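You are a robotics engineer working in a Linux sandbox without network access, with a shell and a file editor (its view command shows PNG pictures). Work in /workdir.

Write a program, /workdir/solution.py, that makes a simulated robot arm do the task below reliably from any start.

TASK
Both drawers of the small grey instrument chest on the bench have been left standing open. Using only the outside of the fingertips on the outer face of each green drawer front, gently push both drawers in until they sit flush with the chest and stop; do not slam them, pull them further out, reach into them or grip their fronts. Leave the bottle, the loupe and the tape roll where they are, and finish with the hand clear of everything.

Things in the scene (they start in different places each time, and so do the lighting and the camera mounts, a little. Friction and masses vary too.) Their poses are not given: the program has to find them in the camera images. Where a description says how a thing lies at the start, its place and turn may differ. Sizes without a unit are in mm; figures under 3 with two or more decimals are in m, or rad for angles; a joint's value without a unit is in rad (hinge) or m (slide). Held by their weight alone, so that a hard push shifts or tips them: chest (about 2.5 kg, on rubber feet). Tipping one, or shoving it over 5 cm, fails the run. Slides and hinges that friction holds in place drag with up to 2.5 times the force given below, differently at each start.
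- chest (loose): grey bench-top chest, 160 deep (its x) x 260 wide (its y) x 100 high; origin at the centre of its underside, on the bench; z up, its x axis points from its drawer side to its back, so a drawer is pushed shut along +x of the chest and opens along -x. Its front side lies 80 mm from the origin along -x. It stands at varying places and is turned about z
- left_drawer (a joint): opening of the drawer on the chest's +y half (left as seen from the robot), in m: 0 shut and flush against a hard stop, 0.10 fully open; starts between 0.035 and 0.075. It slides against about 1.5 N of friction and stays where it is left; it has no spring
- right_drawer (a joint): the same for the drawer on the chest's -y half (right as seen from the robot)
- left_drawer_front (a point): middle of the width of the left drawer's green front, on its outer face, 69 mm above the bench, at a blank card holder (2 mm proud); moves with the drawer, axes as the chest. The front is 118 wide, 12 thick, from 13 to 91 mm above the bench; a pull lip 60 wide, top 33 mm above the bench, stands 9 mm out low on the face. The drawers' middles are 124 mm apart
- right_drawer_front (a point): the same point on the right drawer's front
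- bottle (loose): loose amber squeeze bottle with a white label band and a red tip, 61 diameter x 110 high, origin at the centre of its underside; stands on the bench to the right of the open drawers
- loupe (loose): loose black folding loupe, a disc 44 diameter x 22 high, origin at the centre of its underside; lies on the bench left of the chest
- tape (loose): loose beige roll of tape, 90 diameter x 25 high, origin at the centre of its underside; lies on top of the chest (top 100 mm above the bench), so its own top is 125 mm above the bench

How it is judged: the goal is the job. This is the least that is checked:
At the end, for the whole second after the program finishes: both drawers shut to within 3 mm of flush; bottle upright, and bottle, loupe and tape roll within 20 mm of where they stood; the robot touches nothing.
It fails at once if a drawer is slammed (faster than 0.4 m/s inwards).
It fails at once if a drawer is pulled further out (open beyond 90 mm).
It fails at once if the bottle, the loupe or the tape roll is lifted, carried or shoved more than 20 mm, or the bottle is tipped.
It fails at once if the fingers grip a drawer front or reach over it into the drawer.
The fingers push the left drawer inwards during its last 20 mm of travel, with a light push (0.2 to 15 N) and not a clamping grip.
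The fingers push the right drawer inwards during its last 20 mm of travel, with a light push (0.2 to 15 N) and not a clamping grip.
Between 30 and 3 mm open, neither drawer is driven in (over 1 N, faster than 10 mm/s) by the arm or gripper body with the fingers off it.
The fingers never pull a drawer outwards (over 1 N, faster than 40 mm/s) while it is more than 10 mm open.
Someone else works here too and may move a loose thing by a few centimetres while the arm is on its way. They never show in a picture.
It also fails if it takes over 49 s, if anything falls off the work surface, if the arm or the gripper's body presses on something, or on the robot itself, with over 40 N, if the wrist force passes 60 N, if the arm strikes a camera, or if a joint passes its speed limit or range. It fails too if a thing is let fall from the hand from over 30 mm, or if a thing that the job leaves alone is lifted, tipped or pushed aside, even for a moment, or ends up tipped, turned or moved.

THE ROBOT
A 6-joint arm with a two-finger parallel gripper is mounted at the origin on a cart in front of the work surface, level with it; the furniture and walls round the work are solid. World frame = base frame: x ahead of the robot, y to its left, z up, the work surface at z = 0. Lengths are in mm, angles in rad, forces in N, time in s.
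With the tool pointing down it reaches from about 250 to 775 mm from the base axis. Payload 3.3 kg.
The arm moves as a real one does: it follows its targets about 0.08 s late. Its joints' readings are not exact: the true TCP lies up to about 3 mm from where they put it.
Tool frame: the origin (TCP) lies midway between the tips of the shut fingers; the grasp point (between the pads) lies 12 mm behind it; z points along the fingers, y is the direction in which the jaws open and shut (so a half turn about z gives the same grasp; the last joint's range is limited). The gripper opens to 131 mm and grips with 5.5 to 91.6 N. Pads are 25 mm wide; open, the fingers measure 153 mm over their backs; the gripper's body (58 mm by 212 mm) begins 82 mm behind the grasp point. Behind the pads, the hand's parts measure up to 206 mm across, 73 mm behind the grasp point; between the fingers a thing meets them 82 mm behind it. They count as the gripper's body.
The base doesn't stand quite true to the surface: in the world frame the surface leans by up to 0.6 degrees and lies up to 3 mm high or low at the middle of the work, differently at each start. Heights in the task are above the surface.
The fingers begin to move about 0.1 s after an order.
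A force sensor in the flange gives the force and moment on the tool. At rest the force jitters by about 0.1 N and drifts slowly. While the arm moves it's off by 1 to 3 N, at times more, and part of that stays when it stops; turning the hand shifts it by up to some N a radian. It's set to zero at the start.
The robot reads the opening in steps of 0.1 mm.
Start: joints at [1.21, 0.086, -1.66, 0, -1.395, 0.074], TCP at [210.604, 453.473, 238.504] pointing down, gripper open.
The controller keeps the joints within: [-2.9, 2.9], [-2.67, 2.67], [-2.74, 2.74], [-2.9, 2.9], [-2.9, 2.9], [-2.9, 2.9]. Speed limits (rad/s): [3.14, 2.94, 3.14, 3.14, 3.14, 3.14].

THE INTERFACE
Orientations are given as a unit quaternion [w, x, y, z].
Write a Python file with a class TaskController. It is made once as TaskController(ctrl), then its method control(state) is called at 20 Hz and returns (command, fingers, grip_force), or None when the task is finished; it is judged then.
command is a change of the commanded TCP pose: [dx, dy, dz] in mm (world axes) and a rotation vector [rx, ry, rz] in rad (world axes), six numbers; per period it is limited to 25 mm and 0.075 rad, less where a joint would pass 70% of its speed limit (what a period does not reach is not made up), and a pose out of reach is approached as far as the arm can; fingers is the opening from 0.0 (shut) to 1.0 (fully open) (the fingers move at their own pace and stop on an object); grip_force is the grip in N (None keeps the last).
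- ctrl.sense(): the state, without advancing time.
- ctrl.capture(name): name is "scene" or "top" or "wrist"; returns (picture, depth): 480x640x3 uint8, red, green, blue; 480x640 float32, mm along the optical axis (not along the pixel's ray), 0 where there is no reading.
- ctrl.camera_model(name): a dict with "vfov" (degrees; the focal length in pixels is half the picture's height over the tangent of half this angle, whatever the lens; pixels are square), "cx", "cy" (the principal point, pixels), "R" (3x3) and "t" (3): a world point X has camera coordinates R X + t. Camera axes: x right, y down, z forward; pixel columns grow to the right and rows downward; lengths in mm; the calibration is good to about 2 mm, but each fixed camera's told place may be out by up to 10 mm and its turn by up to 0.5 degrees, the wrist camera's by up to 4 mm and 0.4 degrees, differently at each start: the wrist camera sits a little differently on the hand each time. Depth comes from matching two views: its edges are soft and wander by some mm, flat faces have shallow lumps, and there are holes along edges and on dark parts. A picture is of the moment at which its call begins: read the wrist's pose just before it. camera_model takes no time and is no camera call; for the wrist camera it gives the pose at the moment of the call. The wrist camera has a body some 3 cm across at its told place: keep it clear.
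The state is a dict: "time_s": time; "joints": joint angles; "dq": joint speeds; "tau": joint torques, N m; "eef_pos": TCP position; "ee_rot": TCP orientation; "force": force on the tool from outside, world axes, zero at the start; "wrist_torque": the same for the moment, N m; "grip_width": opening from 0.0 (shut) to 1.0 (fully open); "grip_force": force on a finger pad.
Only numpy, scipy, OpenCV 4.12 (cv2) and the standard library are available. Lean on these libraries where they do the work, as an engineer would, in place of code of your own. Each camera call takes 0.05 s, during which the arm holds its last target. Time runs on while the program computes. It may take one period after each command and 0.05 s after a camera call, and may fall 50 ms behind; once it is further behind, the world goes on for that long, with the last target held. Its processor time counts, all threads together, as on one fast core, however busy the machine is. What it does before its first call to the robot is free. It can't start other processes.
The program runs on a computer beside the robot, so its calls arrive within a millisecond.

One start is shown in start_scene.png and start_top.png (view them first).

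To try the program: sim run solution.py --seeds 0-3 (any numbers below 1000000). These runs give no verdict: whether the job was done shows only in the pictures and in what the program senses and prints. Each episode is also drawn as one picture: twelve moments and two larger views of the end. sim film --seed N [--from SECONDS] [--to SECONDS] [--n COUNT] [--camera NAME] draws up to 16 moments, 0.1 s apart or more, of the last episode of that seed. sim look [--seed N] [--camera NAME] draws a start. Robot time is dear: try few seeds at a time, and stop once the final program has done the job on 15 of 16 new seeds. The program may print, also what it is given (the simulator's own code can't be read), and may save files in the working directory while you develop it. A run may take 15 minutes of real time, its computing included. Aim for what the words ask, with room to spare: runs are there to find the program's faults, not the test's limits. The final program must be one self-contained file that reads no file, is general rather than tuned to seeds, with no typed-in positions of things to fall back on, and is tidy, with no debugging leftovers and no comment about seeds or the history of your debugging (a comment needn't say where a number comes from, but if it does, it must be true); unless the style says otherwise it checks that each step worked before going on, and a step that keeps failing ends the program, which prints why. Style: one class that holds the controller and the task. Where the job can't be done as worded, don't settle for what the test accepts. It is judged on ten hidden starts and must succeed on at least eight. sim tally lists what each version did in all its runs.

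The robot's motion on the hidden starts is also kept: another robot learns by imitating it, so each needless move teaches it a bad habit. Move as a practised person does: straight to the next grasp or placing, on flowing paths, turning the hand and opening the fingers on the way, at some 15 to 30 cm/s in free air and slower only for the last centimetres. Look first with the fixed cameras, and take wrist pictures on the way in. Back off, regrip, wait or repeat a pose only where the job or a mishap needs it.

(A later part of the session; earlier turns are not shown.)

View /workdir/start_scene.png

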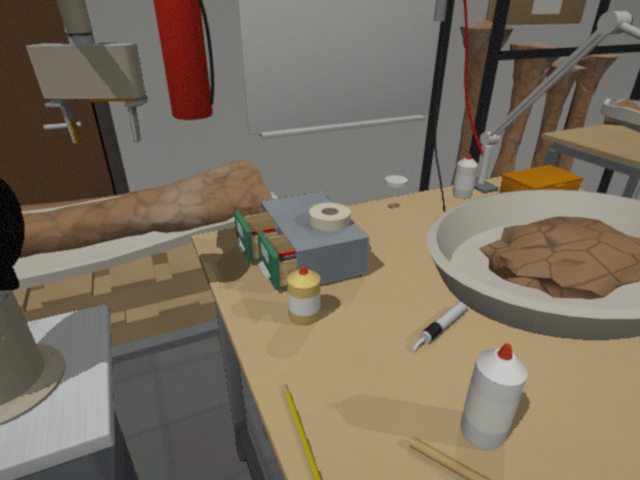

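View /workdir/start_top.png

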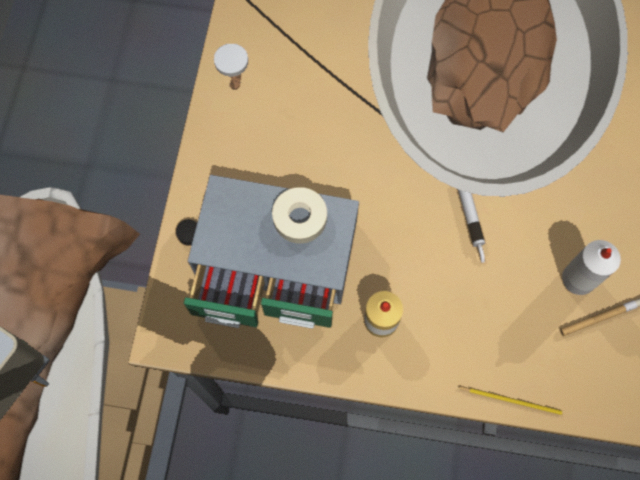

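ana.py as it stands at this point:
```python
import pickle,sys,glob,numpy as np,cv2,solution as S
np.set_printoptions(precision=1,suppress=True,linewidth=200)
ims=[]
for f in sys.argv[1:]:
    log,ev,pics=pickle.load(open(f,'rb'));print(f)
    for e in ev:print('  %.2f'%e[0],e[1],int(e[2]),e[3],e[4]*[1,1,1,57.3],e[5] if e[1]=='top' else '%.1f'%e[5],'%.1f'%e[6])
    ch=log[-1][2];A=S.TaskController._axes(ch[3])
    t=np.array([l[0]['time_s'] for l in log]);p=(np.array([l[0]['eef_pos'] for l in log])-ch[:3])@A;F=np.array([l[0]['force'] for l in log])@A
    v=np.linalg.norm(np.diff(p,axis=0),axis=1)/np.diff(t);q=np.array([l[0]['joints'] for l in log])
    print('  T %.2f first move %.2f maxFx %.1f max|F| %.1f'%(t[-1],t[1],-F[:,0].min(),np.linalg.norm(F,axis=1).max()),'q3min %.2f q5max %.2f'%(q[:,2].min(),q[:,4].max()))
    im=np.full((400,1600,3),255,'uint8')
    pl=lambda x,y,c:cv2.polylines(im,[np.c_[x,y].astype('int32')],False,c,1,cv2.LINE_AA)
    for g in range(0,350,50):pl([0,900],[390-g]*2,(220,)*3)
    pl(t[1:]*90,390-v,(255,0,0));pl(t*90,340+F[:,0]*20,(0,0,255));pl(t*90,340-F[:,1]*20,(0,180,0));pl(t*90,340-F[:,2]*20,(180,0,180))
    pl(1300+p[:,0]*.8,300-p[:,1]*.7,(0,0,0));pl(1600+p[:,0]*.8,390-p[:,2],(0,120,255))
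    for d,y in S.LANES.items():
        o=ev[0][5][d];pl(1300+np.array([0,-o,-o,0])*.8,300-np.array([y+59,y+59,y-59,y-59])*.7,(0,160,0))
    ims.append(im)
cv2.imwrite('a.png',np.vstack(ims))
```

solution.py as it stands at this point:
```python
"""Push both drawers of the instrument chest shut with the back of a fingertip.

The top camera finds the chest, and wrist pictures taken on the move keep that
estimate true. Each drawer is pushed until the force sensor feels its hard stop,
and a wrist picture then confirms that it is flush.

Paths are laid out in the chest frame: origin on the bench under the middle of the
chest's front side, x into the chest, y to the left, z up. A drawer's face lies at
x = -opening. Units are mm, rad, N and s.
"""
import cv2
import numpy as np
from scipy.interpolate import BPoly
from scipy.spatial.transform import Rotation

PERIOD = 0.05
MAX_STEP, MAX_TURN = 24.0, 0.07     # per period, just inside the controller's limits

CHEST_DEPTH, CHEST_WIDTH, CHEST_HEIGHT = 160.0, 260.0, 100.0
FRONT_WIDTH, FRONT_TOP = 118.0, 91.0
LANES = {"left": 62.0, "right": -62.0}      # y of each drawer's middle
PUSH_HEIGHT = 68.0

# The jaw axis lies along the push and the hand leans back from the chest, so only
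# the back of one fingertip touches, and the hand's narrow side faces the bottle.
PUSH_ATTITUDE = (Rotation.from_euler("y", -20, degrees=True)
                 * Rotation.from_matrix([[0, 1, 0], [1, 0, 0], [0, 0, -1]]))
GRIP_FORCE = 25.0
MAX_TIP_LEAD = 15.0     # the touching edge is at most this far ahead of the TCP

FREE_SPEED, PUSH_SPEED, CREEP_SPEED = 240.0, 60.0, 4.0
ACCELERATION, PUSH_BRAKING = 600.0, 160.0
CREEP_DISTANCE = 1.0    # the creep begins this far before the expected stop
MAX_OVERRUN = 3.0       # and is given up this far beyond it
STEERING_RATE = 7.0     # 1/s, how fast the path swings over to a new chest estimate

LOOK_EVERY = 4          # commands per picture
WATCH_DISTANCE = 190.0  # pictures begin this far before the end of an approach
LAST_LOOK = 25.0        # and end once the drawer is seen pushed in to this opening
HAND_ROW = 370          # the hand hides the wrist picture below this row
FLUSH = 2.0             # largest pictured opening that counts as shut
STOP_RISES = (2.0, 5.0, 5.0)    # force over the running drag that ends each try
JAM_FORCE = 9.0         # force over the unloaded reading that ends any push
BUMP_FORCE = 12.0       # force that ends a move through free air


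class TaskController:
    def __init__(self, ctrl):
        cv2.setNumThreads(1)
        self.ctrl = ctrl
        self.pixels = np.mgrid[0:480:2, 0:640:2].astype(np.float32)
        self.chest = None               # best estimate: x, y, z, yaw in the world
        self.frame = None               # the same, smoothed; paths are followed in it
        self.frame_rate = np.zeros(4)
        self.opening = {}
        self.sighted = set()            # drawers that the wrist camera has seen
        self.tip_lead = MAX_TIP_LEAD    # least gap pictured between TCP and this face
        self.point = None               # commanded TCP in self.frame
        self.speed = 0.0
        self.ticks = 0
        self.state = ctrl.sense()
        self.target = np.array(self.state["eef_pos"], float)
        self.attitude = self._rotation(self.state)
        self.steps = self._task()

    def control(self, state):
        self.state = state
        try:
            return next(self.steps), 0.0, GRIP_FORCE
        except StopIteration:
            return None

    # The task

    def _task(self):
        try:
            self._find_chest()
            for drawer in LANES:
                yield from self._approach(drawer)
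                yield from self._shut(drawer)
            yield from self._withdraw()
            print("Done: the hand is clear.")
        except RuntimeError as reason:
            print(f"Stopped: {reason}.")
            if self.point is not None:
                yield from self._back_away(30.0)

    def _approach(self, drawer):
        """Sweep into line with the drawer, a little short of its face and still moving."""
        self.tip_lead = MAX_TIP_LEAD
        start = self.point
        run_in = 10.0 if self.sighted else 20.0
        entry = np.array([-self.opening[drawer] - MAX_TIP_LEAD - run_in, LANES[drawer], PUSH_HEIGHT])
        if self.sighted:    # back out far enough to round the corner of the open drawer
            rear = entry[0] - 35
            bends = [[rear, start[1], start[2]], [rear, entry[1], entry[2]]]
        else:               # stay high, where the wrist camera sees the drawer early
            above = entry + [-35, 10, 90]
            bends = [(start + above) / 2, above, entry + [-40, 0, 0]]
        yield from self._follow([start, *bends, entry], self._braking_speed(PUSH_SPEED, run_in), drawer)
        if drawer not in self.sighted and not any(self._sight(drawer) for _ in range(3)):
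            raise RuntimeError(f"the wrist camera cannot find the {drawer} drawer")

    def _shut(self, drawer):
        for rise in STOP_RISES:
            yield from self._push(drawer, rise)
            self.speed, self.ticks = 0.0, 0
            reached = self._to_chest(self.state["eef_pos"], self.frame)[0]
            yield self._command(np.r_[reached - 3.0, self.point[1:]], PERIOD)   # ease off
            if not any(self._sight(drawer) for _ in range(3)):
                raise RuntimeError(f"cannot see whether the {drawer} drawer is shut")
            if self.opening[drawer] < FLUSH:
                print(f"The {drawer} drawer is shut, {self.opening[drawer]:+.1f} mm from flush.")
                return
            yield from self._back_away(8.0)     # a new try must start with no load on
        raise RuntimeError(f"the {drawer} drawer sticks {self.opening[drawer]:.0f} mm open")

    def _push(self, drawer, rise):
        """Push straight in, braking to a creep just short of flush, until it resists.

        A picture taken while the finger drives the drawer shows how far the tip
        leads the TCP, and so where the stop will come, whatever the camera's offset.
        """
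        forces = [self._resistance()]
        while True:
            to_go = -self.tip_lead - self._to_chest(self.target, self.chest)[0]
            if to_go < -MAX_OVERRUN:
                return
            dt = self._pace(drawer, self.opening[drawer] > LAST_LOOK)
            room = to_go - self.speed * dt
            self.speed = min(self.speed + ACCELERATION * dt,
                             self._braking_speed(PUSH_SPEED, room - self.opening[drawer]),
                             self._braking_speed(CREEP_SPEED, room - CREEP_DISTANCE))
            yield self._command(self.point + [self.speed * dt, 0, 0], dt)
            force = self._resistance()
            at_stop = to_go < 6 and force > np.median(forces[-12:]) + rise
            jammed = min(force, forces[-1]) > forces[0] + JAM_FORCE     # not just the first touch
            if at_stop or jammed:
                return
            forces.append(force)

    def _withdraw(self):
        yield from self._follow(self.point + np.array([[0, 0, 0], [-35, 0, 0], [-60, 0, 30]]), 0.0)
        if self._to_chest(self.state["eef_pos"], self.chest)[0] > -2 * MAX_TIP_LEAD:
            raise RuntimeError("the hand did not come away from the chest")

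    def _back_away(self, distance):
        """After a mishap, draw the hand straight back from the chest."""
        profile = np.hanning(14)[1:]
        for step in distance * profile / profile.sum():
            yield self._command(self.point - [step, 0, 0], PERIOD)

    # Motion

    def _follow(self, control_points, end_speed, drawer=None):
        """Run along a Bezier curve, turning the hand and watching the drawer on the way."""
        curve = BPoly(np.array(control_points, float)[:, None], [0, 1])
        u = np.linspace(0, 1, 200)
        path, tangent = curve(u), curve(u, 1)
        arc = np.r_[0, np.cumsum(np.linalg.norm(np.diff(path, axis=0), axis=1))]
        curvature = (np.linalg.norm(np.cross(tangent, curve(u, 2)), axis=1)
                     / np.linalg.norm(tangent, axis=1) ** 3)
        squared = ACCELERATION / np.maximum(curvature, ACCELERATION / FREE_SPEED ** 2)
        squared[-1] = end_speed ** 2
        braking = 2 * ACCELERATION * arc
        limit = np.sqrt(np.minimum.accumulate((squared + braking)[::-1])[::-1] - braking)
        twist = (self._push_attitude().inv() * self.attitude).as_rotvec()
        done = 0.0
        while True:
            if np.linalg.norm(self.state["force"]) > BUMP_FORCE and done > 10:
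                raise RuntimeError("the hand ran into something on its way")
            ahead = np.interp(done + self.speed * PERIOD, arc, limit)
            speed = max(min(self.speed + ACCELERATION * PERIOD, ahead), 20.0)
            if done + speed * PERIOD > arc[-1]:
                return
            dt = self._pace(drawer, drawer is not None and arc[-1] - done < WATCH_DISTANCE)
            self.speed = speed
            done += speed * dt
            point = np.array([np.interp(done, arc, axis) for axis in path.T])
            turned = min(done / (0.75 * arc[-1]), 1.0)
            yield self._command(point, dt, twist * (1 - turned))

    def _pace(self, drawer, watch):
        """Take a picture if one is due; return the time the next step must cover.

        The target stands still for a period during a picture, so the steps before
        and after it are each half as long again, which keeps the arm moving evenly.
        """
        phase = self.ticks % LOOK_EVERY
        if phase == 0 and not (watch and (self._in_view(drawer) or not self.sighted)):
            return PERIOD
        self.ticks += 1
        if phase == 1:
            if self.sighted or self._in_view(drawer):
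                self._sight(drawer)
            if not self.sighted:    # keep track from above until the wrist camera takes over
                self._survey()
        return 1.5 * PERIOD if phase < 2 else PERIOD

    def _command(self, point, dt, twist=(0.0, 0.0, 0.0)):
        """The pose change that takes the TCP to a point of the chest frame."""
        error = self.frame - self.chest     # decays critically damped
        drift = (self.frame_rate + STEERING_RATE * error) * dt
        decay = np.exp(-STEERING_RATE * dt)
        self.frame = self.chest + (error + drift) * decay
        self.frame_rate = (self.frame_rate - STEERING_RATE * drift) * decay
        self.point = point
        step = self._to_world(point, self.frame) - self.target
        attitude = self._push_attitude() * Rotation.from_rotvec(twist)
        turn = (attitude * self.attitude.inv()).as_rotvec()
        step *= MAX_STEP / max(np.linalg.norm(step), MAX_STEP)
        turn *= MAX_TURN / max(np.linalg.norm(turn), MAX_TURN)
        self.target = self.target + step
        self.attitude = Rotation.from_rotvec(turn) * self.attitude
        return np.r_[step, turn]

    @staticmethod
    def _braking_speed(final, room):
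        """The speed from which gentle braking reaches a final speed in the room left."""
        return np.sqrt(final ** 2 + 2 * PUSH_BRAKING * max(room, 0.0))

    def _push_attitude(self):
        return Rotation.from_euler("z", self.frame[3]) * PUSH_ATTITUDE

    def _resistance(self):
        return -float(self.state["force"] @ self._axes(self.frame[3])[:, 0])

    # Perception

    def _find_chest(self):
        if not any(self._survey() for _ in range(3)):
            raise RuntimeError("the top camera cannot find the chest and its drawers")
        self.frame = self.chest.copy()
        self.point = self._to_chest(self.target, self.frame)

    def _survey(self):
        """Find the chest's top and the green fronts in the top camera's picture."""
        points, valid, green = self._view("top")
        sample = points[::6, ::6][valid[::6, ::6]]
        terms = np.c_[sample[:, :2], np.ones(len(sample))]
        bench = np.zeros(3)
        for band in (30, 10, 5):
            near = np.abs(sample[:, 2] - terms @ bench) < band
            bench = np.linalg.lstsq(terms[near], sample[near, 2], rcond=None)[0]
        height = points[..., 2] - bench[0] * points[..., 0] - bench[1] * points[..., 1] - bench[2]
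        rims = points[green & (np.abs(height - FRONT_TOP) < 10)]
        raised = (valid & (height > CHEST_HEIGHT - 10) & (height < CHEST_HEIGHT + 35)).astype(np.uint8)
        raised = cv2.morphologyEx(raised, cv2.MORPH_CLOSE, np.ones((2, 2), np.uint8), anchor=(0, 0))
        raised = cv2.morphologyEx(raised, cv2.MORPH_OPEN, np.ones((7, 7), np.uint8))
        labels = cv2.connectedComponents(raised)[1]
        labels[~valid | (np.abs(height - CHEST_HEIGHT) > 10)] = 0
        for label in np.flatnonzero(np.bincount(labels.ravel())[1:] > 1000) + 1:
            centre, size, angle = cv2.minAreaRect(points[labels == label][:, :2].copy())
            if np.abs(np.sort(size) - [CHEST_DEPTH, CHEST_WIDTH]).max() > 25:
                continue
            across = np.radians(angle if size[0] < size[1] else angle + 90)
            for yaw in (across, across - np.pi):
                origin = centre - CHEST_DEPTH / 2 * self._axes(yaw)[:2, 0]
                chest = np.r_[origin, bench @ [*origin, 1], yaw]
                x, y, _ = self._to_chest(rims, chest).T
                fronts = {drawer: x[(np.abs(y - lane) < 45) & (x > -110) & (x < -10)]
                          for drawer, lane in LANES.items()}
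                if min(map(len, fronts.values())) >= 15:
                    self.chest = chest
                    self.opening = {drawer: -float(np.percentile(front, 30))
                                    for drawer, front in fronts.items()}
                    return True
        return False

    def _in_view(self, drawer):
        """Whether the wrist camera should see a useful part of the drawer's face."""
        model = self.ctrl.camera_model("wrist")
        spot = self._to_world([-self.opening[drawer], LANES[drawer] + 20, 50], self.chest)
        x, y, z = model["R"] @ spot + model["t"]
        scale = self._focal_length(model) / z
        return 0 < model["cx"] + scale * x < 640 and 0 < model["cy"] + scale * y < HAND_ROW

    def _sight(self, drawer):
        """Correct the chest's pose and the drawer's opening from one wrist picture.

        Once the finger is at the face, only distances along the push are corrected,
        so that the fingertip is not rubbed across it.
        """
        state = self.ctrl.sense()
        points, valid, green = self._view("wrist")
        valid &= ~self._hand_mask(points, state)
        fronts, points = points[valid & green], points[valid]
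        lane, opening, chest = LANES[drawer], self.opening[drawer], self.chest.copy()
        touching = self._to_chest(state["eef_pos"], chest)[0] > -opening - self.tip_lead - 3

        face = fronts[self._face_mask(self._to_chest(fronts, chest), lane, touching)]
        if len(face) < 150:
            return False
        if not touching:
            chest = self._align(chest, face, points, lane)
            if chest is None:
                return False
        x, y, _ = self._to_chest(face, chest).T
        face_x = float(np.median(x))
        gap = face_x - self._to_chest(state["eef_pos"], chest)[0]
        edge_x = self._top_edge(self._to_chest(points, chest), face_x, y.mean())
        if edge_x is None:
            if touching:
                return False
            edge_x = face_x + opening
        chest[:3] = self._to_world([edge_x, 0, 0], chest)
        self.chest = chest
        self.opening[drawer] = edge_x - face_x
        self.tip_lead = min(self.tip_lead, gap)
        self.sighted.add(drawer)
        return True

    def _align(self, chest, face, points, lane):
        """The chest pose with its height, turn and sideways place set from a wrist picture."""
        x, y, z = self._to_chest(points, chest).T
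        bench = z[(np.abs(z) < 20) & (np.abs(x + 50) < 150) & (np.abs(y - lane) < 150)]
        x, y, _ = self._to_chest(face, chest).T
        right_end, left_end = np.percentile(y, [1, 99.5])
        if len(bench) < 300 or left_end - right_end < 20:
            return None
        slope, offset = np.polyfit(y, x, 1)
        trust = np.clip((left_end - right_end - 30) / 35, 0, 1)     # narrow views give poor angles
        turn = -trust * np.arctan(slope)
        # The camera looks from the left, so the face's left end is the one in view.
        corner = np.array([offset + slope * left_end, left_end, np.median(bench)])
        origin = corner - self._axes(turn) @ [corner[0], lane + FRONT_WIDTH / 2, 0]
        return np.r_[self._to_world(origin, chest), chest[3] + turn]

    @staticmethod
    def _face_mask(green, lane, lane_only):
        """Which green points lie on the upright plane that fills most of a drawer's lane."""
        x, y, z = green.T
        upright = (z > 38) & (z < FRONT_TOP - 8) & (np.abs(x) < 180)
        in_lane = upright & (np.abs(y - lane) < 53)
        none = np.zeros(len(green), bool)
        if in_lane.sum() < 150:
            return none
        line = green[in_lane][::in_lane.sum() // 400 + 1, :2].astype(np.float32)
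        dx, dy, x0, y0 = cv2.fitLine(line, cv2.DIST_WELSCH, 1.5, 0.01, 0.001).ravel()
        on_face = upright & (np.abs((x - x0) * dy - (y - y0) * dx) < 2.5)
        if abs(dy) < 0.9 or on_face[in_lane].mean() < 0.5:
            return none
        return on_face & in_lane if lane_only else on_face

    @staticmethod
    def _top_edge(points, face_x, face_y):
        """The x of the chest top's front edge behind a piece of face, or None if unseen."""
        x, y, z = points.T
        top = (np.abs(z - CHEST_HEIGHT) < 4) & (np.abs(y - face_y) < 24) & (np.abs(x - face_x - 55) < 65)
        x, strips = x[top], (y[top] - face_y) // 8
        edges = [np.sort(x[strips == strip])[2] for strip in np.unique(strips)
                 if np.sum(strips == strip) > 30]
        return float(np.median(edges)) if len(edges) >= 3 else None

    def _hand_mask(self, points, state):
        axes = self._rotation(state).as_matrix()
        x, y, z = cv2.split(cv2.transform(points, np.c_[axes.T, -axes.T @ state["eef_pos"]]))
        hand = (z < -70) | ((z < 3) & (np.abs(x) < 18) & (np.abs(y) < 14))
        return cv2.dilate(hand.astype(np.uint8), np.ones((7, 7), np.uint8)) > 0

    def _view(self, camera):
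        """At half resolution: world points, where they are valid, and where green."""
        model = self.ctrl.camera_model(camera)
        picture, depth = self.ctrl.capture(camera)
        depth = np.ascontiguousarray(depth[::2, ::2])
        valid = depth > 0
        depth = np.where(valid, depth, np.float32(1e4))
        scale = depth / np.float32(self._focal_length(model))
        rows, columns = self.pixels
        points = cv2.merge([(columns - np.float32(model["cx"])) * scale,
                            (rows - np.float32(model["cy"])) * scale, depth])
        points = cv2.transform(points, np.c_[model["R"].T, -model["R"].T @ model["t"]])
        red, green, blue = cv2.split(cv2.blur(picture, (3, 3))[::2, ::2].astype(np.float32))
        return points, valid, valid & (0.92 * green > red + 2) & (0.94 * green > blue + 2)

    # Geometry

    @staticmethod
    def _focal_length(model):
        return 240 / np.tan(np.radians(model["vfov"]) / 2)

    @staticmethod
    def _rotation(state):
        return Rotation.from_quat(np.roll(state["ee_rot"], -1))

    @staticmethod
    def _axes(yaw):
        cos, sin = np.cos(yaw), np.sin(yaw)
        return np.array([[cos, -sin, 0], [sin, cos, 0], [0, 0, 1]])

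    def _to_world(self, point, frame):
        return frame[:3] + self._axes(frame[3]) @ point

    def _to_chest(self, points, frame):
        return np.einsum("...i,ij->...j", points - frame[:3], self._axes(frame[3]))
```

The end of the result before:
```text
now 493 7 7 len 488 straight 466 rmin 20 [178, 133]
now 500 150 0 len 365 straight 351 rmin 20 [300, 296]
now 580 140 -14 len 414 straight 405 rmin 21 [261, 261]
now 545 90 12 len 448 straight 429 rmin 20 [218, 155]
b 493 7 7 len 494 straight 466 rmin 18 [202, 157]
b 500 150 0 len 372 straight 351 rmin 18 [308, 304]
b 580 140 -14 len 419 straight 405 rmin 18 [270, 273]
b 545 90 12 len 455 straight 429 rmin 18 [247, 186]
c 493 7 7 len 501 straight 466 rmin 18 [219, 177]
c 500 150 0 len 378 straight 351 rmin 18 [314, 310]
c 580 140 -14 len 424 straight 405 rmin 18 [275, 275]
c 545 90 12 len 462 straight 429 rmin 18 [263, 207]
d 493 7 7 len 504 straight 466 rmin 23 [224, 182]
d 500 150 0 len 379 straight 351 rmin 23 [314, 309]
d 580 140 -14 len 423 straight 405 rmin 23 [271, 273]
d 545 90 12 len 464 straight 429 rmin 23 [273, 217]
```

```bash
cd /workdir; python3 - <<'E'
s=open('solution.py').read()
s=s.replace('''            above = entry + [-35, 10, 90]
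            bends = [(start + above) / 2, above, entry + [-40, 0, 0]]''','''            above = entry + [-45, -10, 110]
            bends = [0.35 * start + 0.65 * above, above, entry + [-45, 0, 0]]''')
s=s.replace('''            if self.sighted or self._in_view(drawer):
                self._sight(drawer)
            if not self.sighted:    # keep track from above until the wrist camera takes over
                self._survey()
''','''            if self.sighted or self.ticks // LOOK_EVERY % 2 == 0:
                self._sight(drawer)
            else:   # the wrist camera missed the chest: see from above if it was moved
                self._survey()
''')
s=s.replace("MAX_STEP, MAX_TURN = 24.0, 0.07     # per period, just inside the controller's limits","MAX_TURN = 0.07         # per command, just inside the controller's limit")
s=s.replace("FREE_SPEED, PUSH_SPEED, CREEP_SPEED = 240.0","TOP_SPEED, FREE_SPEED, PUSH_SPEED, CREEP_SPEED = 290.0, 240.0")
s=s.replace("step *= MAX_STEP / max(np.linalg.norm(step), MAX_STEP)","step *= TOP_SPEED * dt / max(np.linalg.norm(step), TOP_SPEED * dt)")
s=s.replace("BUMP_FORCE = 12.0 ","BUMP_FORCE = 14.0 ")
s=s.replace("(self._in_view(drawer) or not self.sighted)","(not self.sighted or self._in_view(drawer))")
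open('solution.py','w').write(s)
E
cat solution.py wrap.txt > dev.py; cp dev.py devA.py; cat >> devA.py <<'E'
def INJECT(s):
    if s.frame is None: s.chest=s.chest+np.array([15,45,0,0.05])
E
cp dev.py devB.py; cat >> devB.py <<'E'
BLIND=1.6
def INJECT(s):
    if s.frame is None: s.chest=s.chest+np.array([40,0,0,0.0])
E
sim run dev.py --seeds 103; sim run devA.py --seeds 103; sim run devB.py --seeds 6; python3 ana.py data/r_*; mv data/r_* old/
```

View /workdir/a.png

```text
seed 103: ran (9.5 s)
  peaks (forces smoothed over 0.04 s; joint_speed as a share of its limit): {'wrist_N': 8.19, 'joint_speed': 0.48}
  printed:
    The left drawer is shut, -0.3 mm from flush.
    The right drawer is shut, -0.4 mm from flush.
    Done: the hand is clear.
    /workdir/data/r_1799217760023.pkl
seed 103 drawn, picture: /workdir/pics/film_29_103.png
1 run
seed 103: ran (9.5 s)
  peaks (forces smoothed over 0.04 s; joint_speed as a share of its limit): {'wrist_N': 9.15, 'joint_speed': 0.41}
  printed:
    The left drawer is shut, -0.3 mm from flush.
    The right drawer is shut, -0.5 mm from flush.
    Done: the hand is clear.
    /workdir/data/r_1799217798381.pkl
seed 103 drawn, picture: /workdir/pics/film_30_103.png
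1 run
seed 6: ran (9.65 s)
  peaks (forces smoothed over 0.04 s; joint_speed as a share of its limit): {'wrist_N': 9.2, 'joint_speed': 0.27}
  printed:
    The left drawer is shut, +0.3 mm from flush.
    The right drawer is shut, +0.4 mm from flush.
    Done: the hand is clear.
    /workdir/data/r_1799217831007.pkl
seed 6 drawn, picture: /workdir/pics/film_31_6.png
1 run
data/r_1799217760023.pkl
  0.00 top 0 True [496.6  32.7  -2.5   7.6] {'left': 67.50432374961673, 'right': 38.65094104559494} 0.0
  1.55 left 0 True [494.9   8.4  -5.7   7.6] 71.2 15.0
  1.80 left 0 True [494.9   7.9  -5.6   7.5] 69.8 15.0
  2.05 left 0 True [493.4   7.3  -5.1   7. ] 68.6 15.0
  2.30 left 0 True [493.4   7.   -4.7   6.7] 68.6 15.0
  2.55 left 0 True [493.5   6.9  -4.5   6.8] 68.6 15.0
  2.80 left 0 True [493.4   6.9  -4.5   6.8] 68.7 11.2
  3.05 left 0 True [493.5   6.9  -4.5   6.8] 55.6 9.0
  3.30 left 0 True [493.6   6.9  -4.5   6.8] 40.4 9.0
  3.55 left 0 True [493.7   6.9  -4.5   6.8] 25.3 9.0
  3.80 left 0 True [493.8   6.9  -4.5   6.8] 10.5 9.0
  4.60 left 0 True [493.8   6.9  -4.5   6.8] -0.3 9.0
  5.45 right 0 True [495.    8.9  -4.4   6.3] 38.4 15.0
  5.70 right 0 True [495.3   8.7  -4.2   6.8] 38.4 15.0
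  5.95 right 0 True [495.5   8.8  -4.1   6.8] 38.6 15.0
  6.20 right 0 True [495.7   8.9  -4.1   6.8] 31.6 9.2
  6.45 right 0 True [495.7   8.9  -4.1   6.8] 15.8 9.1
  7.40 right 0 True [495.7   8.9  -4.1   6.8] -0.4 9.1
  T 8.15 first move 0.10 maxFx 7.4 max|F| 9.5 q3min -2.53 q5max -0.58
data/r_1799217798381.pkl
  0.00 top 0 True [511.6  77.7  -2.5  10.4] {'left': 67.50432374961673, 'right': 38.65094104559494} 0.0
  1.40 left 0 False [511.6  77.7  -2.5  10.4] 67.5 15.0
  0.00 top 0 True [497.1  30.7  -2.5  10. ] {'left': 65.27556518198324, 'right': 41.37718425536575} 0.0
  1.90 left 0 False [497.1  30.7  -2.5  10. ] 65.3 15.0
  0.00 top 0 True [496.5  33.5  -2.9   7.7] {'left': 68.18068842069395, 'right': 38.83351994599997} 0.0
  2.25 left 0 True [493.    7.5  -4.6   6.8] 68.2 15.0
  2.45 left 0 True [492.5   7.6  -4.5   6.7] 68.2 15.0
  2.70 left 0 True [493.    7.7  -4.5   6.7] 68.7 11.3
  2.95 left 0 True [493.3   7.7  -4.5   6.7] 57.6 9.1
  3.20 left 0 True [493.3   7.7  -4.5   6.7] 42.1 9.1
  3.45 left 0 True [493.8   7.7  -4.5   6.7] 27.4 9.0
  3.70 left 0 True [493.4   7.7  -4.5   6.7] 12.0 8.9
  4.60 left 0 True [493.5   7.7  -4.5   6.7] -0.3 8.9
  5.45 right 0 True [495.1   8.8  -4.4   6.2] 38.4 15.0
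  5.70 right 0 True [495.4   8.7  -4.2   6.8] 38.5 15.0
  5.95 right 0 True [495.6   8.9  -4.1   6.8] 38.7 15.0
  6.20 right 0 True [495.7   8.9  -4.1   6.8] 31.8 9.2
  6.45 right 0 True [495.7   8.9  -4.1   6.8] 15.9 9.1
  7.40 right 0 True [495.5   8.9  -4.1   6.8] -0.5 9.0
  T 8.15 first move 0.10 maxFx 8.1 max|F| 10.4 q3min -2.51 q5max -0.58
data/r_1799217831007.pkl
  0.00 top 0 True [580.5 176.2   2.   -4.4] {'left': 73.43393709147875, 'right': 62.39961322718493} 0.0
  1.65 left 0 True [534.4 169.    4.4  -5.8] 75.0 15.0
  1.90 left 0 True [534.2 168.7   5.3  -5.9] 74.7 15.0
  2.15 left 0 True [533.9 168.2   5.4  -6.1] 74.7 15.0
  2.40 left 0 True [533.7 168.2   5.4  -6.1] 74.5 11.0
  2.65 left 0 True [533.8 168.2   5.4  -6.1] 66.2 6.7
  2.90 left 0 True [533.9 168.2   5.4  -6.1] 51.7 6.7
  3.15 left 0 True [533.7 168.3   5.4  -6.1] 36.6 6.7
  3.40 left 0 True [533.8 168.2   5.4  -6.1] 21.8 6.7
  4.35 left 0 True [534.  168.2   5.4  -6.1] 0.3 6.6
  5.25 right 0 True [538.1 168.5   4.9  -6.4] 62.4 15.0
  5.50 right 0 True [538.2 169.2   4.9  -5.7] 62.4 15.0
  5.75 right 0 True [535.7 169.4   5.1  -5.5] 60.1 15.0
  6.00 right 0 True [535.8 169.4   5.1  -5.5] 58.4 7.2
  6.25 right 0 True [535.5 169.4   5.1  -5.5] 43.8 7.2
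  6.50 right 0 True [536.  169.4   5.1  -5.5] 29.7 7.2
  6.75 right 0 True [536.2 169.4   5.1  -5.5] 15.0 7.2
  7.55 right 0 True [536.3 169.3   5.1  -5.5] 0.4 7.0
  T 8.30 first move 0.10 maxFx 10.5 max|F| 10.8 q3min -2.34 q5max -0.64
```

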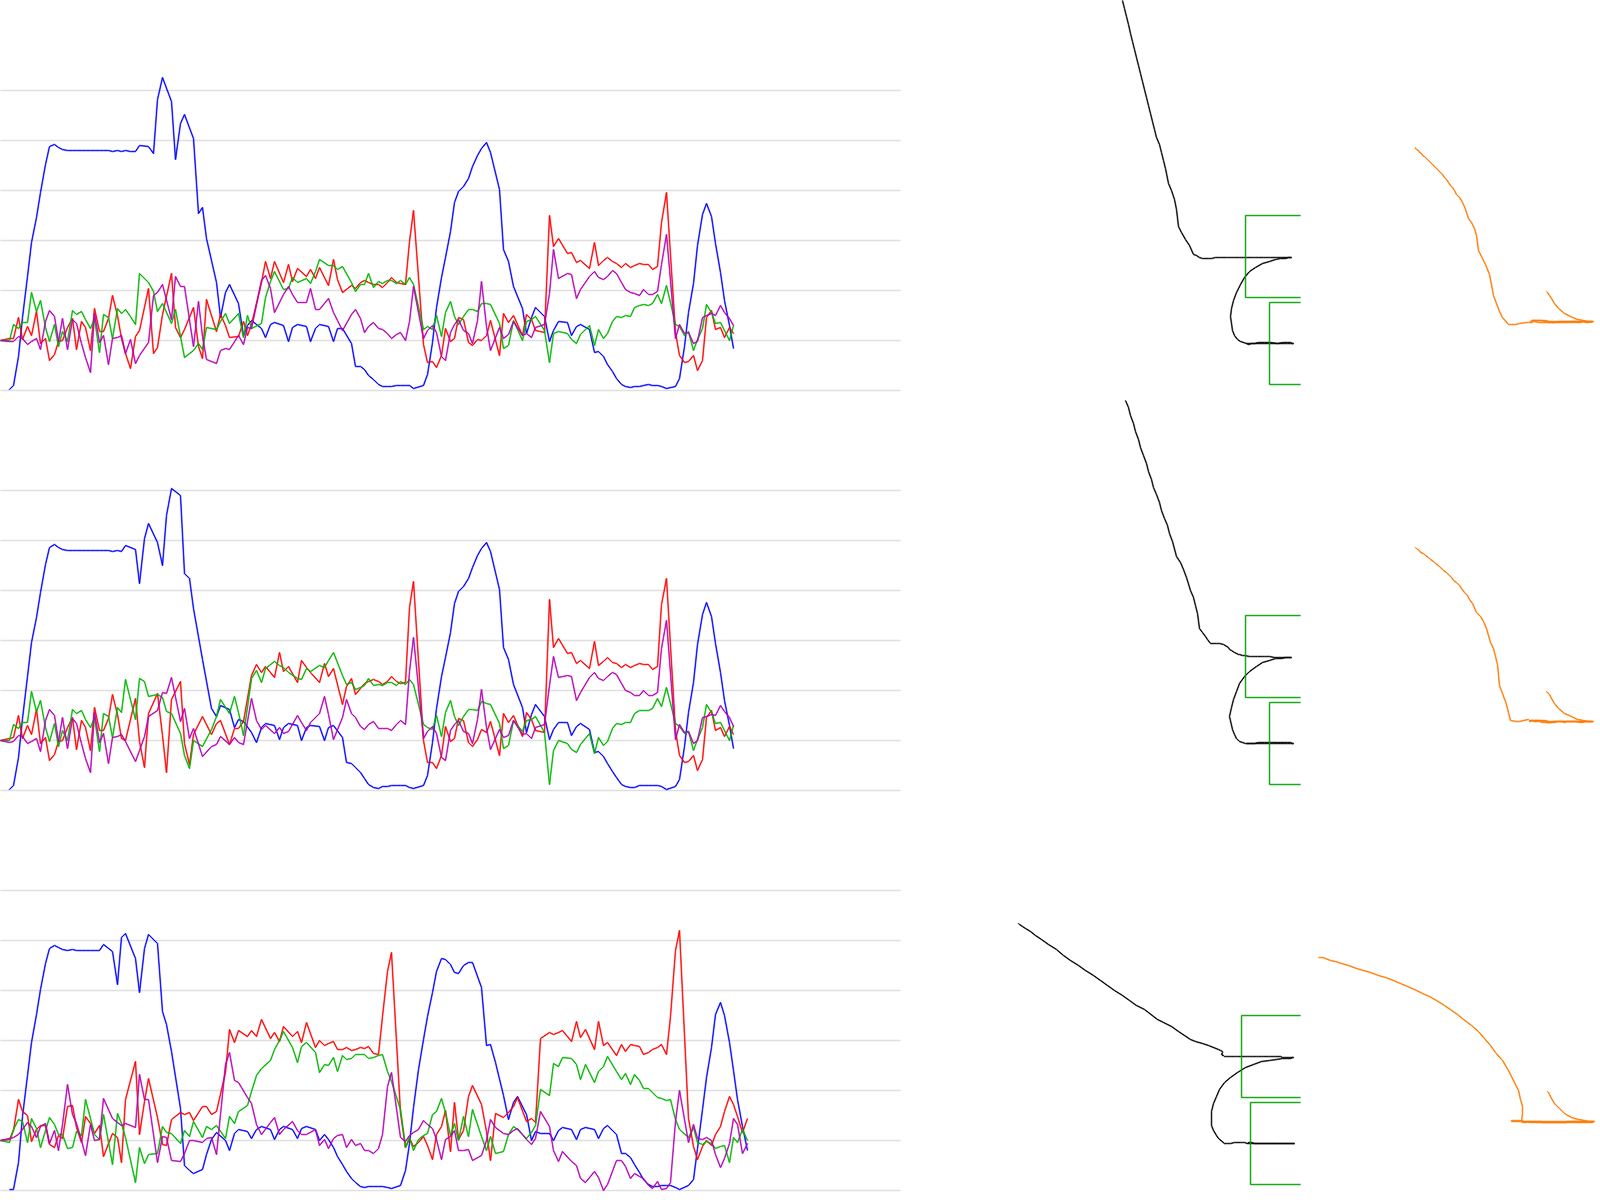

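```bash
cd /workdir; md5sum solution.py; sim run solution.py --seeds 200-207 | grep -v drawn
```

```text
8500117a9249a75e5fb31f56f9241144  solution.py
seed 200: ran (9.9 s, 0.25 s of it while the program computed)
  peaks (forces smoothed over 0.04 s; joint_speed as a share of its limit): {'wrist_N': 8.16, 'joint_speed': 0.26}
  printed:
    The left drawer is shut, -0.5 mm from flush.
    The right drawer is shut, -0.7 mm from flush.
    Done: the hand is clear.
seed 201: ran (9.8 s, 0.2 s of it while the program computed)
  peaks (forces smoothed over 0.04 s; joint_speed as a share of its limit): {'wrist_N': 9.44, 'joint_speed': 0.33}
  printed:
    The left drawer is shut, -0.8 mm from flush.
    The right drawer is shut, -0.9 mm from flush.
    Done: the hand is clear.
seed 202: ran (9.35 s, 0.35 s of it while the program computed)
  peaks (forces smoothed over 0.04 s; joint_speed as a share of its limit): {'wrist_N': 7.37, 'joint_speed': 0.38}
  printed:
    The left drawer is shut, -0.3 mm from flush.
    The right drawer is shut, -0.2 mm from flush.
    Done: the hand is clear.
seed 203: ran (9.47 s, 0.17 s of it while the program computed)
  peaks (forces smoothed over 0.04 s; joint_speed as a share of its limit): {'wrist_N': 9.97, 'joint_speed': 0.27}
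  printed:
    The left drawer is shut, -0.4 mm from flush.
    The right drawer is shut, -0.5 mm from flush.
    Done: the hand is clear.
seed 204: ran (8.86 s, 0.16 s of it while the program computed)
  peaks (forces smoothed over 0.04 s; joint_speed as a share of its limit): {'wrist_N': 8.51, 'joint_speed': 0.26}
  printed:
    The left drawer is shut, -0.3 mm from flush.
    The right drawer is shut, -0.1 mm from flush.
    Done: the hand is clear.
seed 205: ran (8.8 s)
  peaks (forces smoothed over 0.04 s; joint_speed as a share of its limit): {'wrist_N': 7.3, 'joint_speed': 0.26}
  printed:
    The left drawer is shut, -0.5 mm from flush.
    The right drawer is shut, -0.5 mm from flush.
    Done: the hand is clear.
seed 206: ran (9.3 s)
  peaks (forces smoothed over 0.04 s; joint_speed as a share of its limit): {'wrist_N': 6.46, 'joint_speed': 0.27}
  printed:
    The left drawer is shut, -0.2 mm from flush.
    The right drawer is shut, -0.4 mm from flush.
    Done: the hand is clear.
seed 207: ran (9.7 s)
  peaks (forces smoothed over 0.04 s; joint_speed as a share of its limit): {'wrist_N': 8.23, 'joint_speed': 0.43}
  printed:
    The left drawer is shut, -0.1 mm from flush.
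    The right drawer is shut, +0.1 mm from flush.
    Done: the hand is clear.
8 run
```

```bash
cd /workdir; sim run solution.py --seeds 208-215 | grep -v drawn; python3 - <<'E'
import cv2,glob,numpy as np
T=[]
for s in range(200,216):
    im=cv2.imread(glob.glob(f'pics/film_*_{s}.png')[0])
    a=cv2.resize(im[60:210,80:230],(240,240),interpolation=cv2.INTER_CUBIC);b=cv2.resize(im[510:660,980:1130],(240,240),interpolation=cv2.INTER_CUBIC)
    t=np.vstack([np.hstack([a,b]),cv2.resize(im[675:1125],(480,180),interpolation=cv2.INTER_AREA)]);cv2.putText(t,str(s),(5,20),0,.7,(0,255,255),2);T.append(t)
cv2.imwrite('a.png',np.vstack([np.hstack(T[i:i+4]) for i in range(0,16,4)]))
E
```

View /workdir/a.png

```text
seed 208: ran (9.5 s)
  peaks (forces smoothed over 0.04 s; joint_speed as a share of its limit): {'wrist_N': 6.7, 'joint_speed': 0.27}
  printed:
    The left drawer is shut, +0.2 mm from flush.
    The right drawer is shut, +0.1 mm from flush.
    Done: the hand is clear.
seed 209: ran (9.15 s)
  peaks (forces smoothed over 0.04 s; joint_speed as a share of its limit): {'wrist_N': 9.19, 'joint_speed': 0.21}
  printed:
    The left drawer is shut, -0.1 mm from flush.
    The right drawer is shut, -0.1 mm from flush.
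    Done: the hand is clear.
seed 210: ran (9.1 s)
  peaks (forces smoothed over 0.04 s; joint_speed as a share of its limit): {'wrist_N': 7.99, 'joint_speed': 0.4}
  printed:
    The left drawer is shut, -0.4 mm from flush.
    The right drawer is shut, -0.1 mm from flush.
    Done: the hand is clear.
seed 211: ran (9.6 s)
  peaks (forces smoothed over 0.04 s; joint_speed as a share of its limit): {'wrist_N': 8.85, 'joint_speed': 0.34}
  printed:
    The left drawer is shut, +0.0 mm from flush.
    The right drawer is shut, -0.1 mm from flush.
    Done: the hand is clear.
seed 212: ran (9.25 s)
  peaks (forces smoothed over 0.04 s; joint_speed as a share of its limit): {'wrist_N': 9.47, 'joint_speed': 0.41}
  printed:
    The left drawer is shut, -0.5 mm from flush.
    The right drawer is shut, -0.8 mm from flush.
    Done: the hand is clear.
seed 213: ran (9.35 s)
  peaks (forces smoothed over 0.04 s; joint_speed as a share of its limit): {'wrist_N': 8.01, 'joint_speed': 0.26}
  printed:
    The left drawer is shut, -0.7 mm from flush.
    The right drawer is shut, -0.4 mm from flush.
    Done: the hand is clear.
seed 214: ran (9.65 s)
  peaks (forces smoothed over 0.04 s; joint_speed as a share of its limit): {'wrist_N': 7.88, 'joint_speed': 0.33}
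  printed:
    The left drawer is shut, -1.0 mm from flush.
    The right drawer is shut, -1.0 mm from flush.
    Done: the hand is clear.
seed 215: ran (8.65 s)
  peaks (forces smoothed over 0.04 s; joint_speed as a share of its limit): {'wrist_N': 7.34, 'joint_speed': 0.35}
  printed:
    The left drawer is shut, +0.2 mm from flush.
    The right drawer is shut, +0.4 mm from flush.
    Done: the hand is clear.
8 run
```

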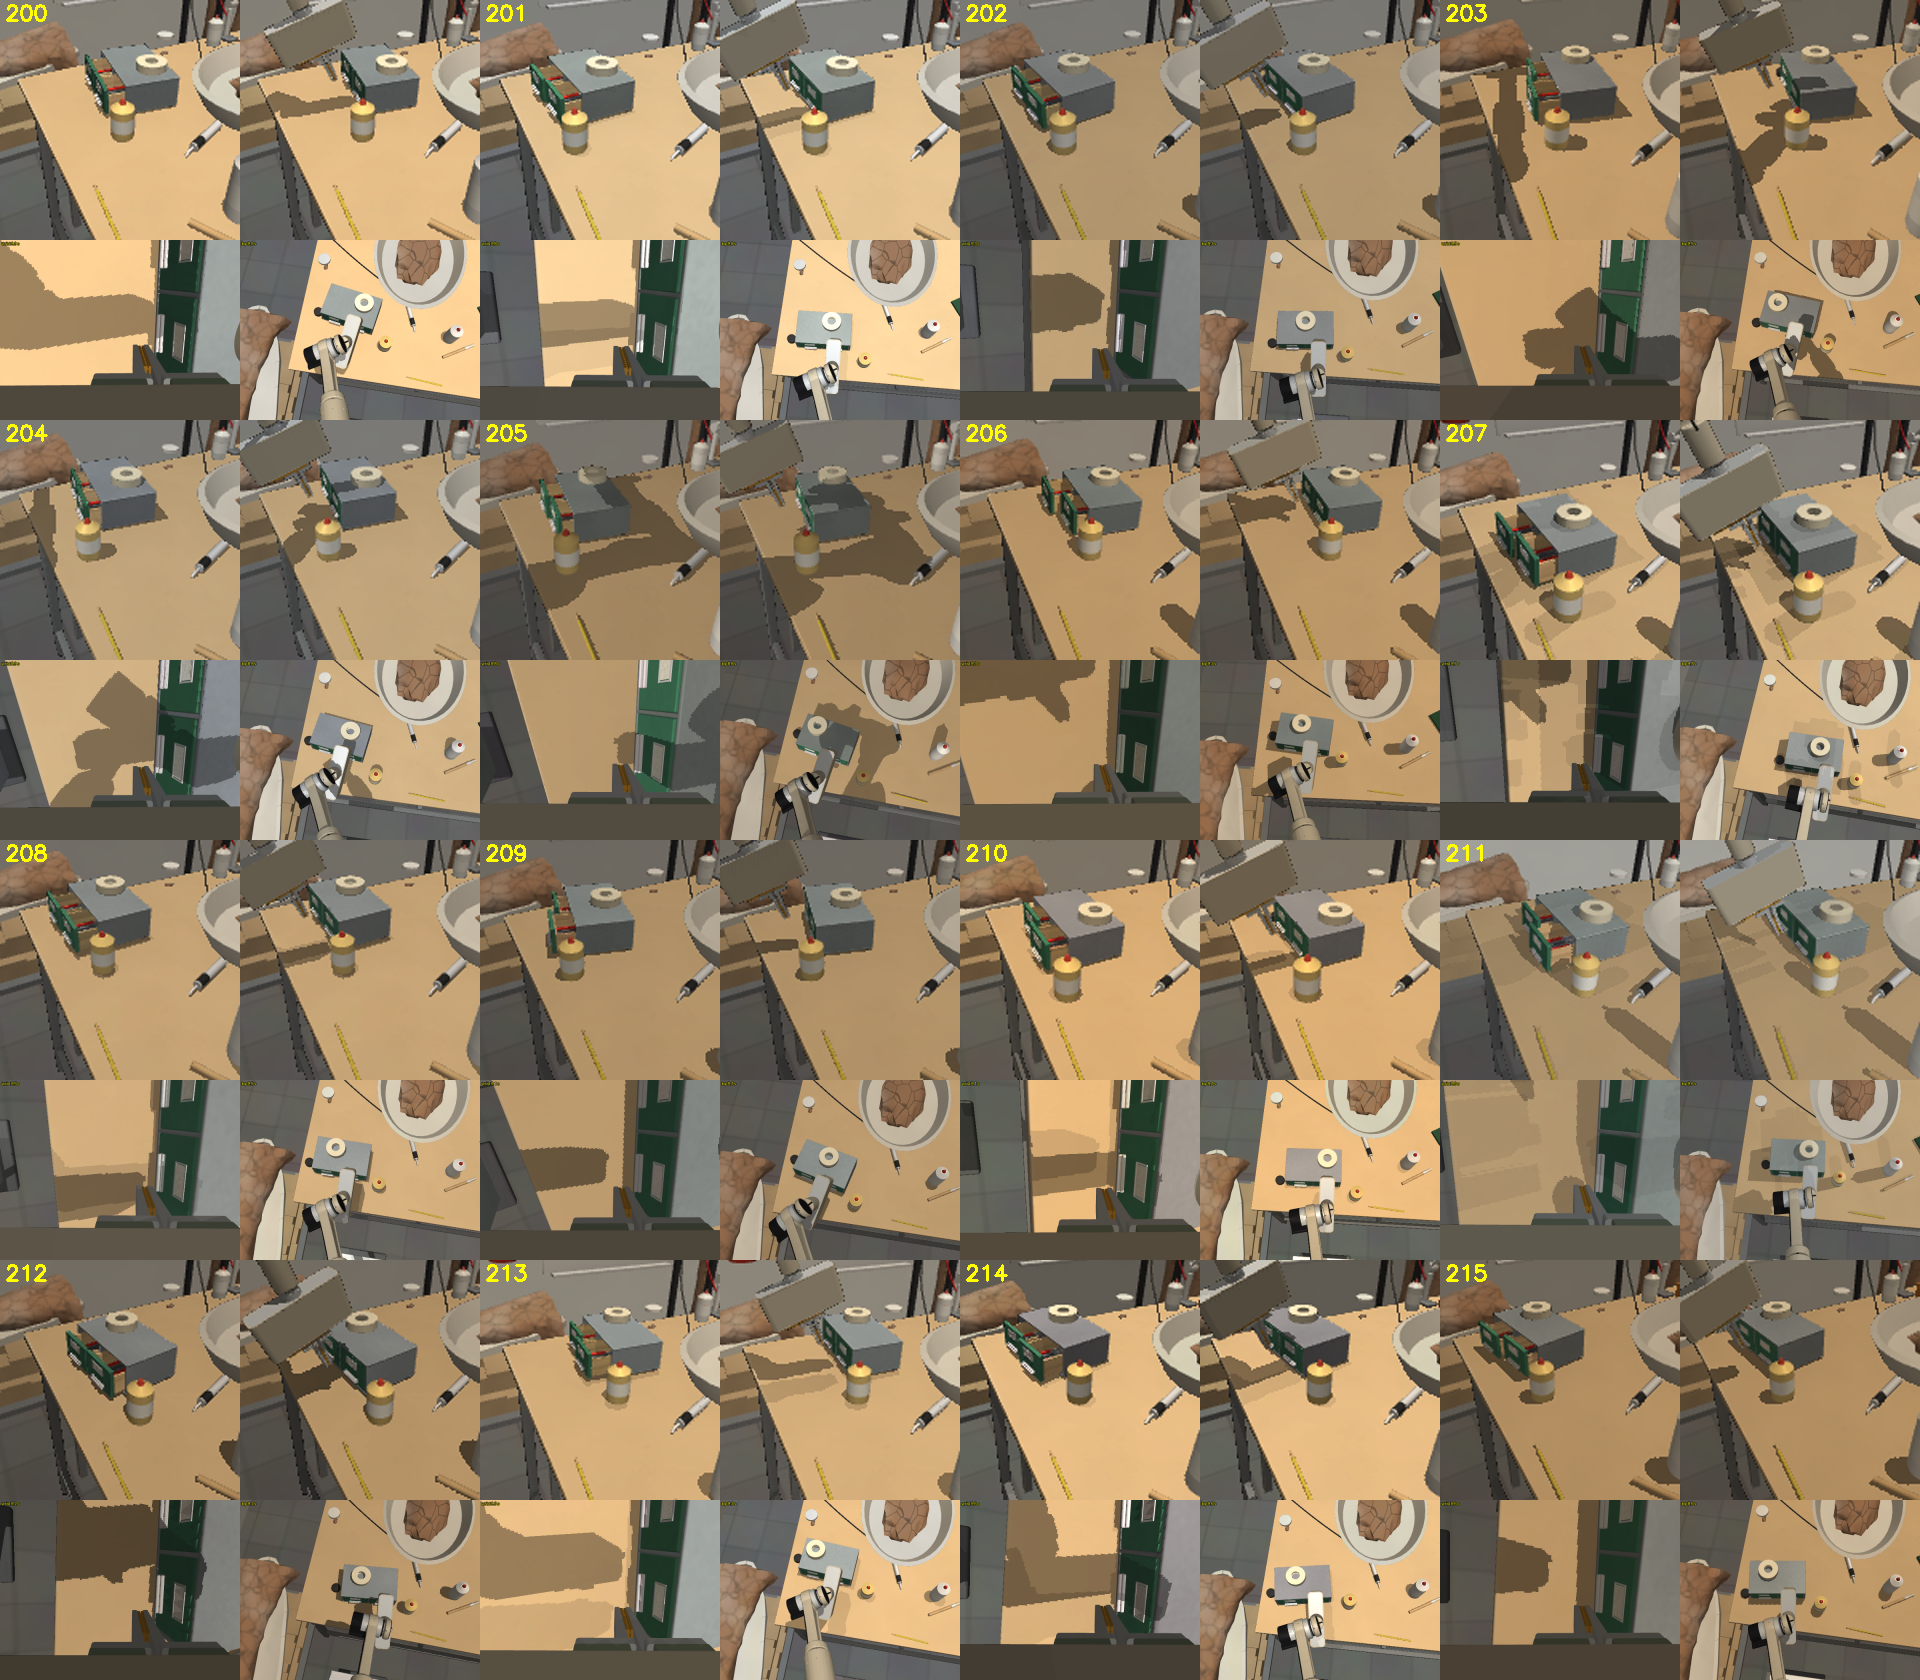

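```bash
cd /workdir; sim tally solution.py | tail -20; rm -rf old data __pycache__ dev*.py off*.py exp1.py probe.py show*.py top1.py prof.py dbg.py kin.py vis.py ana.py wrap.txt ?.png w?.png d?.png; md5sum solution.py; ls; sed -n 15,45p solution.py
```

```text
versions 1-6: 12 runs
version 7, devA.py: 1 runs, on seeds 8; peak wrist force 14 N, highest fall 0 mm, largest shift of a thing to be left alone 0 mm
version 8, devB.py: 1 runs, on seeds 9; peak wrist force 20 N, highest fall 0 mm, largest shift of a thing to be left alone 18 mm
version 9, dev.py: 2 runs, on seeds 10-11; peak wrist force 9 N, highest fall 0 mm, largest shift of a thing to be left alone 0 mm
version 10, devB.py: 1 runs, on seeds 9; peak wrist force 11 N, highest fall 0 mm, largest shift of a thing to be left alone 0 mm
version 11, solution.py: 8 runs, on seeds 100-107; peak wrist force 10 N, highest fall 0 mm, largest shift of a thing to be left alone 0 mm
version 12, dev.py: 1 runs, on seeds 103; peak wrist force 10 N, highest fall 0 mm, largest shift of a thing to be left alone 0 mm
version 13, dev.py: 1 runs, on seeds 103; peak wrist force 9 N, highest fall 0 mm, largest shift of a thing to be left alone 0 mm
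version 14, devA.py: 1 runs, on seeds 103; peak wrist force 9 N, highest fall 0 mm, largest shift of a thing to be left alone 0 mm
version 15, dev.py: 1 runs, on seeds 103; peak wrist force 8 N, highest fall 0 mm, largest shift of a thing to be left alone 0 mm
version 16, devA.py: 1 runs, on seeds 103; peak wrist force 9 N, highest fall 0 mm, largest shift of a thing to be left alone 0 mm
version 17, devB.py: 1 runs, on seeds 6; peak wrist force 9 N, highest fall 0 mm, largest shift of a thing to be left alone 0 mm
version 18, solution.py as it stands: 16 runs, on seeds 200-215; peak wrist force 10 N, highest fall 0 mm, largest shift of a thing to be left alone 0 mm
8500117a9249a75e5fb31f56f9241144  solution.py
pics
solution.py
start_scene.png
start_top.png

PERIOD = 0.05
MAX_TURN = 0.07         # per command, just inside the controller's limit

CHEST_DEPTH, CHEST_WIDTH, CHEST_HEIGHT = 160.0, 260.0, 100.0
FRONT_WIDTH, FRONT_TOP = 118.0, 91.0
LANES = {"left": 62.0, "right": -62.0}      # y of each drawer's middle
PUSH_HEIGHT = 68.0

# The jaw axis lies along the push and the hand leans back from the chest, so only
# the back of one fingertip touches, and the hand's narrow side faces the bottle.
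PUSH_ATTITUDE = (Rotation.from_euler("y", -20, degrees=True)
                 * Rotation.from_matrix([[0, 1, 0], [1, 0, 0], [0, 0, -1]]))
GRIP_FORCE = 25.0
MAX_TIP_LEAD = 15.0     # the touching edge is at most this far ahead of the TCP

TOP_SPEED, FREE_SPEED, PUSH_SPEED, CREEP_SPEED = 290.0, 240.0, 60.0, 4.0
ACCELERATION, PUSH_BRAKING = 600.0, 160.0
CREEP_DISTANCE = 1.0    # the creep begins this far before the expected stop
MAX_OVERRUN = 3.0       # and is given up this far beyond it
STEERING_RATE = 7.0     # 1/s, how fast the path swings over to a new chest estimate

LOOK_EVERY = 4          # commands per picture
WATCH_DISTANCE = 190.0  # pictures begin this far before the end of an approach
LAST_LOOK = 25.0        # and end once the drawer is seen pushed in to this opening
HAND_ROW = 370          # the hand hides the wrist picture below this row
FLUSH = 2.0             # largest pictured opening that counts as shut
STOP_RISES = (2.0, 5.0, 5.0)    # force over the running drag that ends each try
JAM_FORCE = 9.0         # force over the unloaded reading that ends any push
BUMP_FORCE = 14.0       # force that ends a move through free air
```

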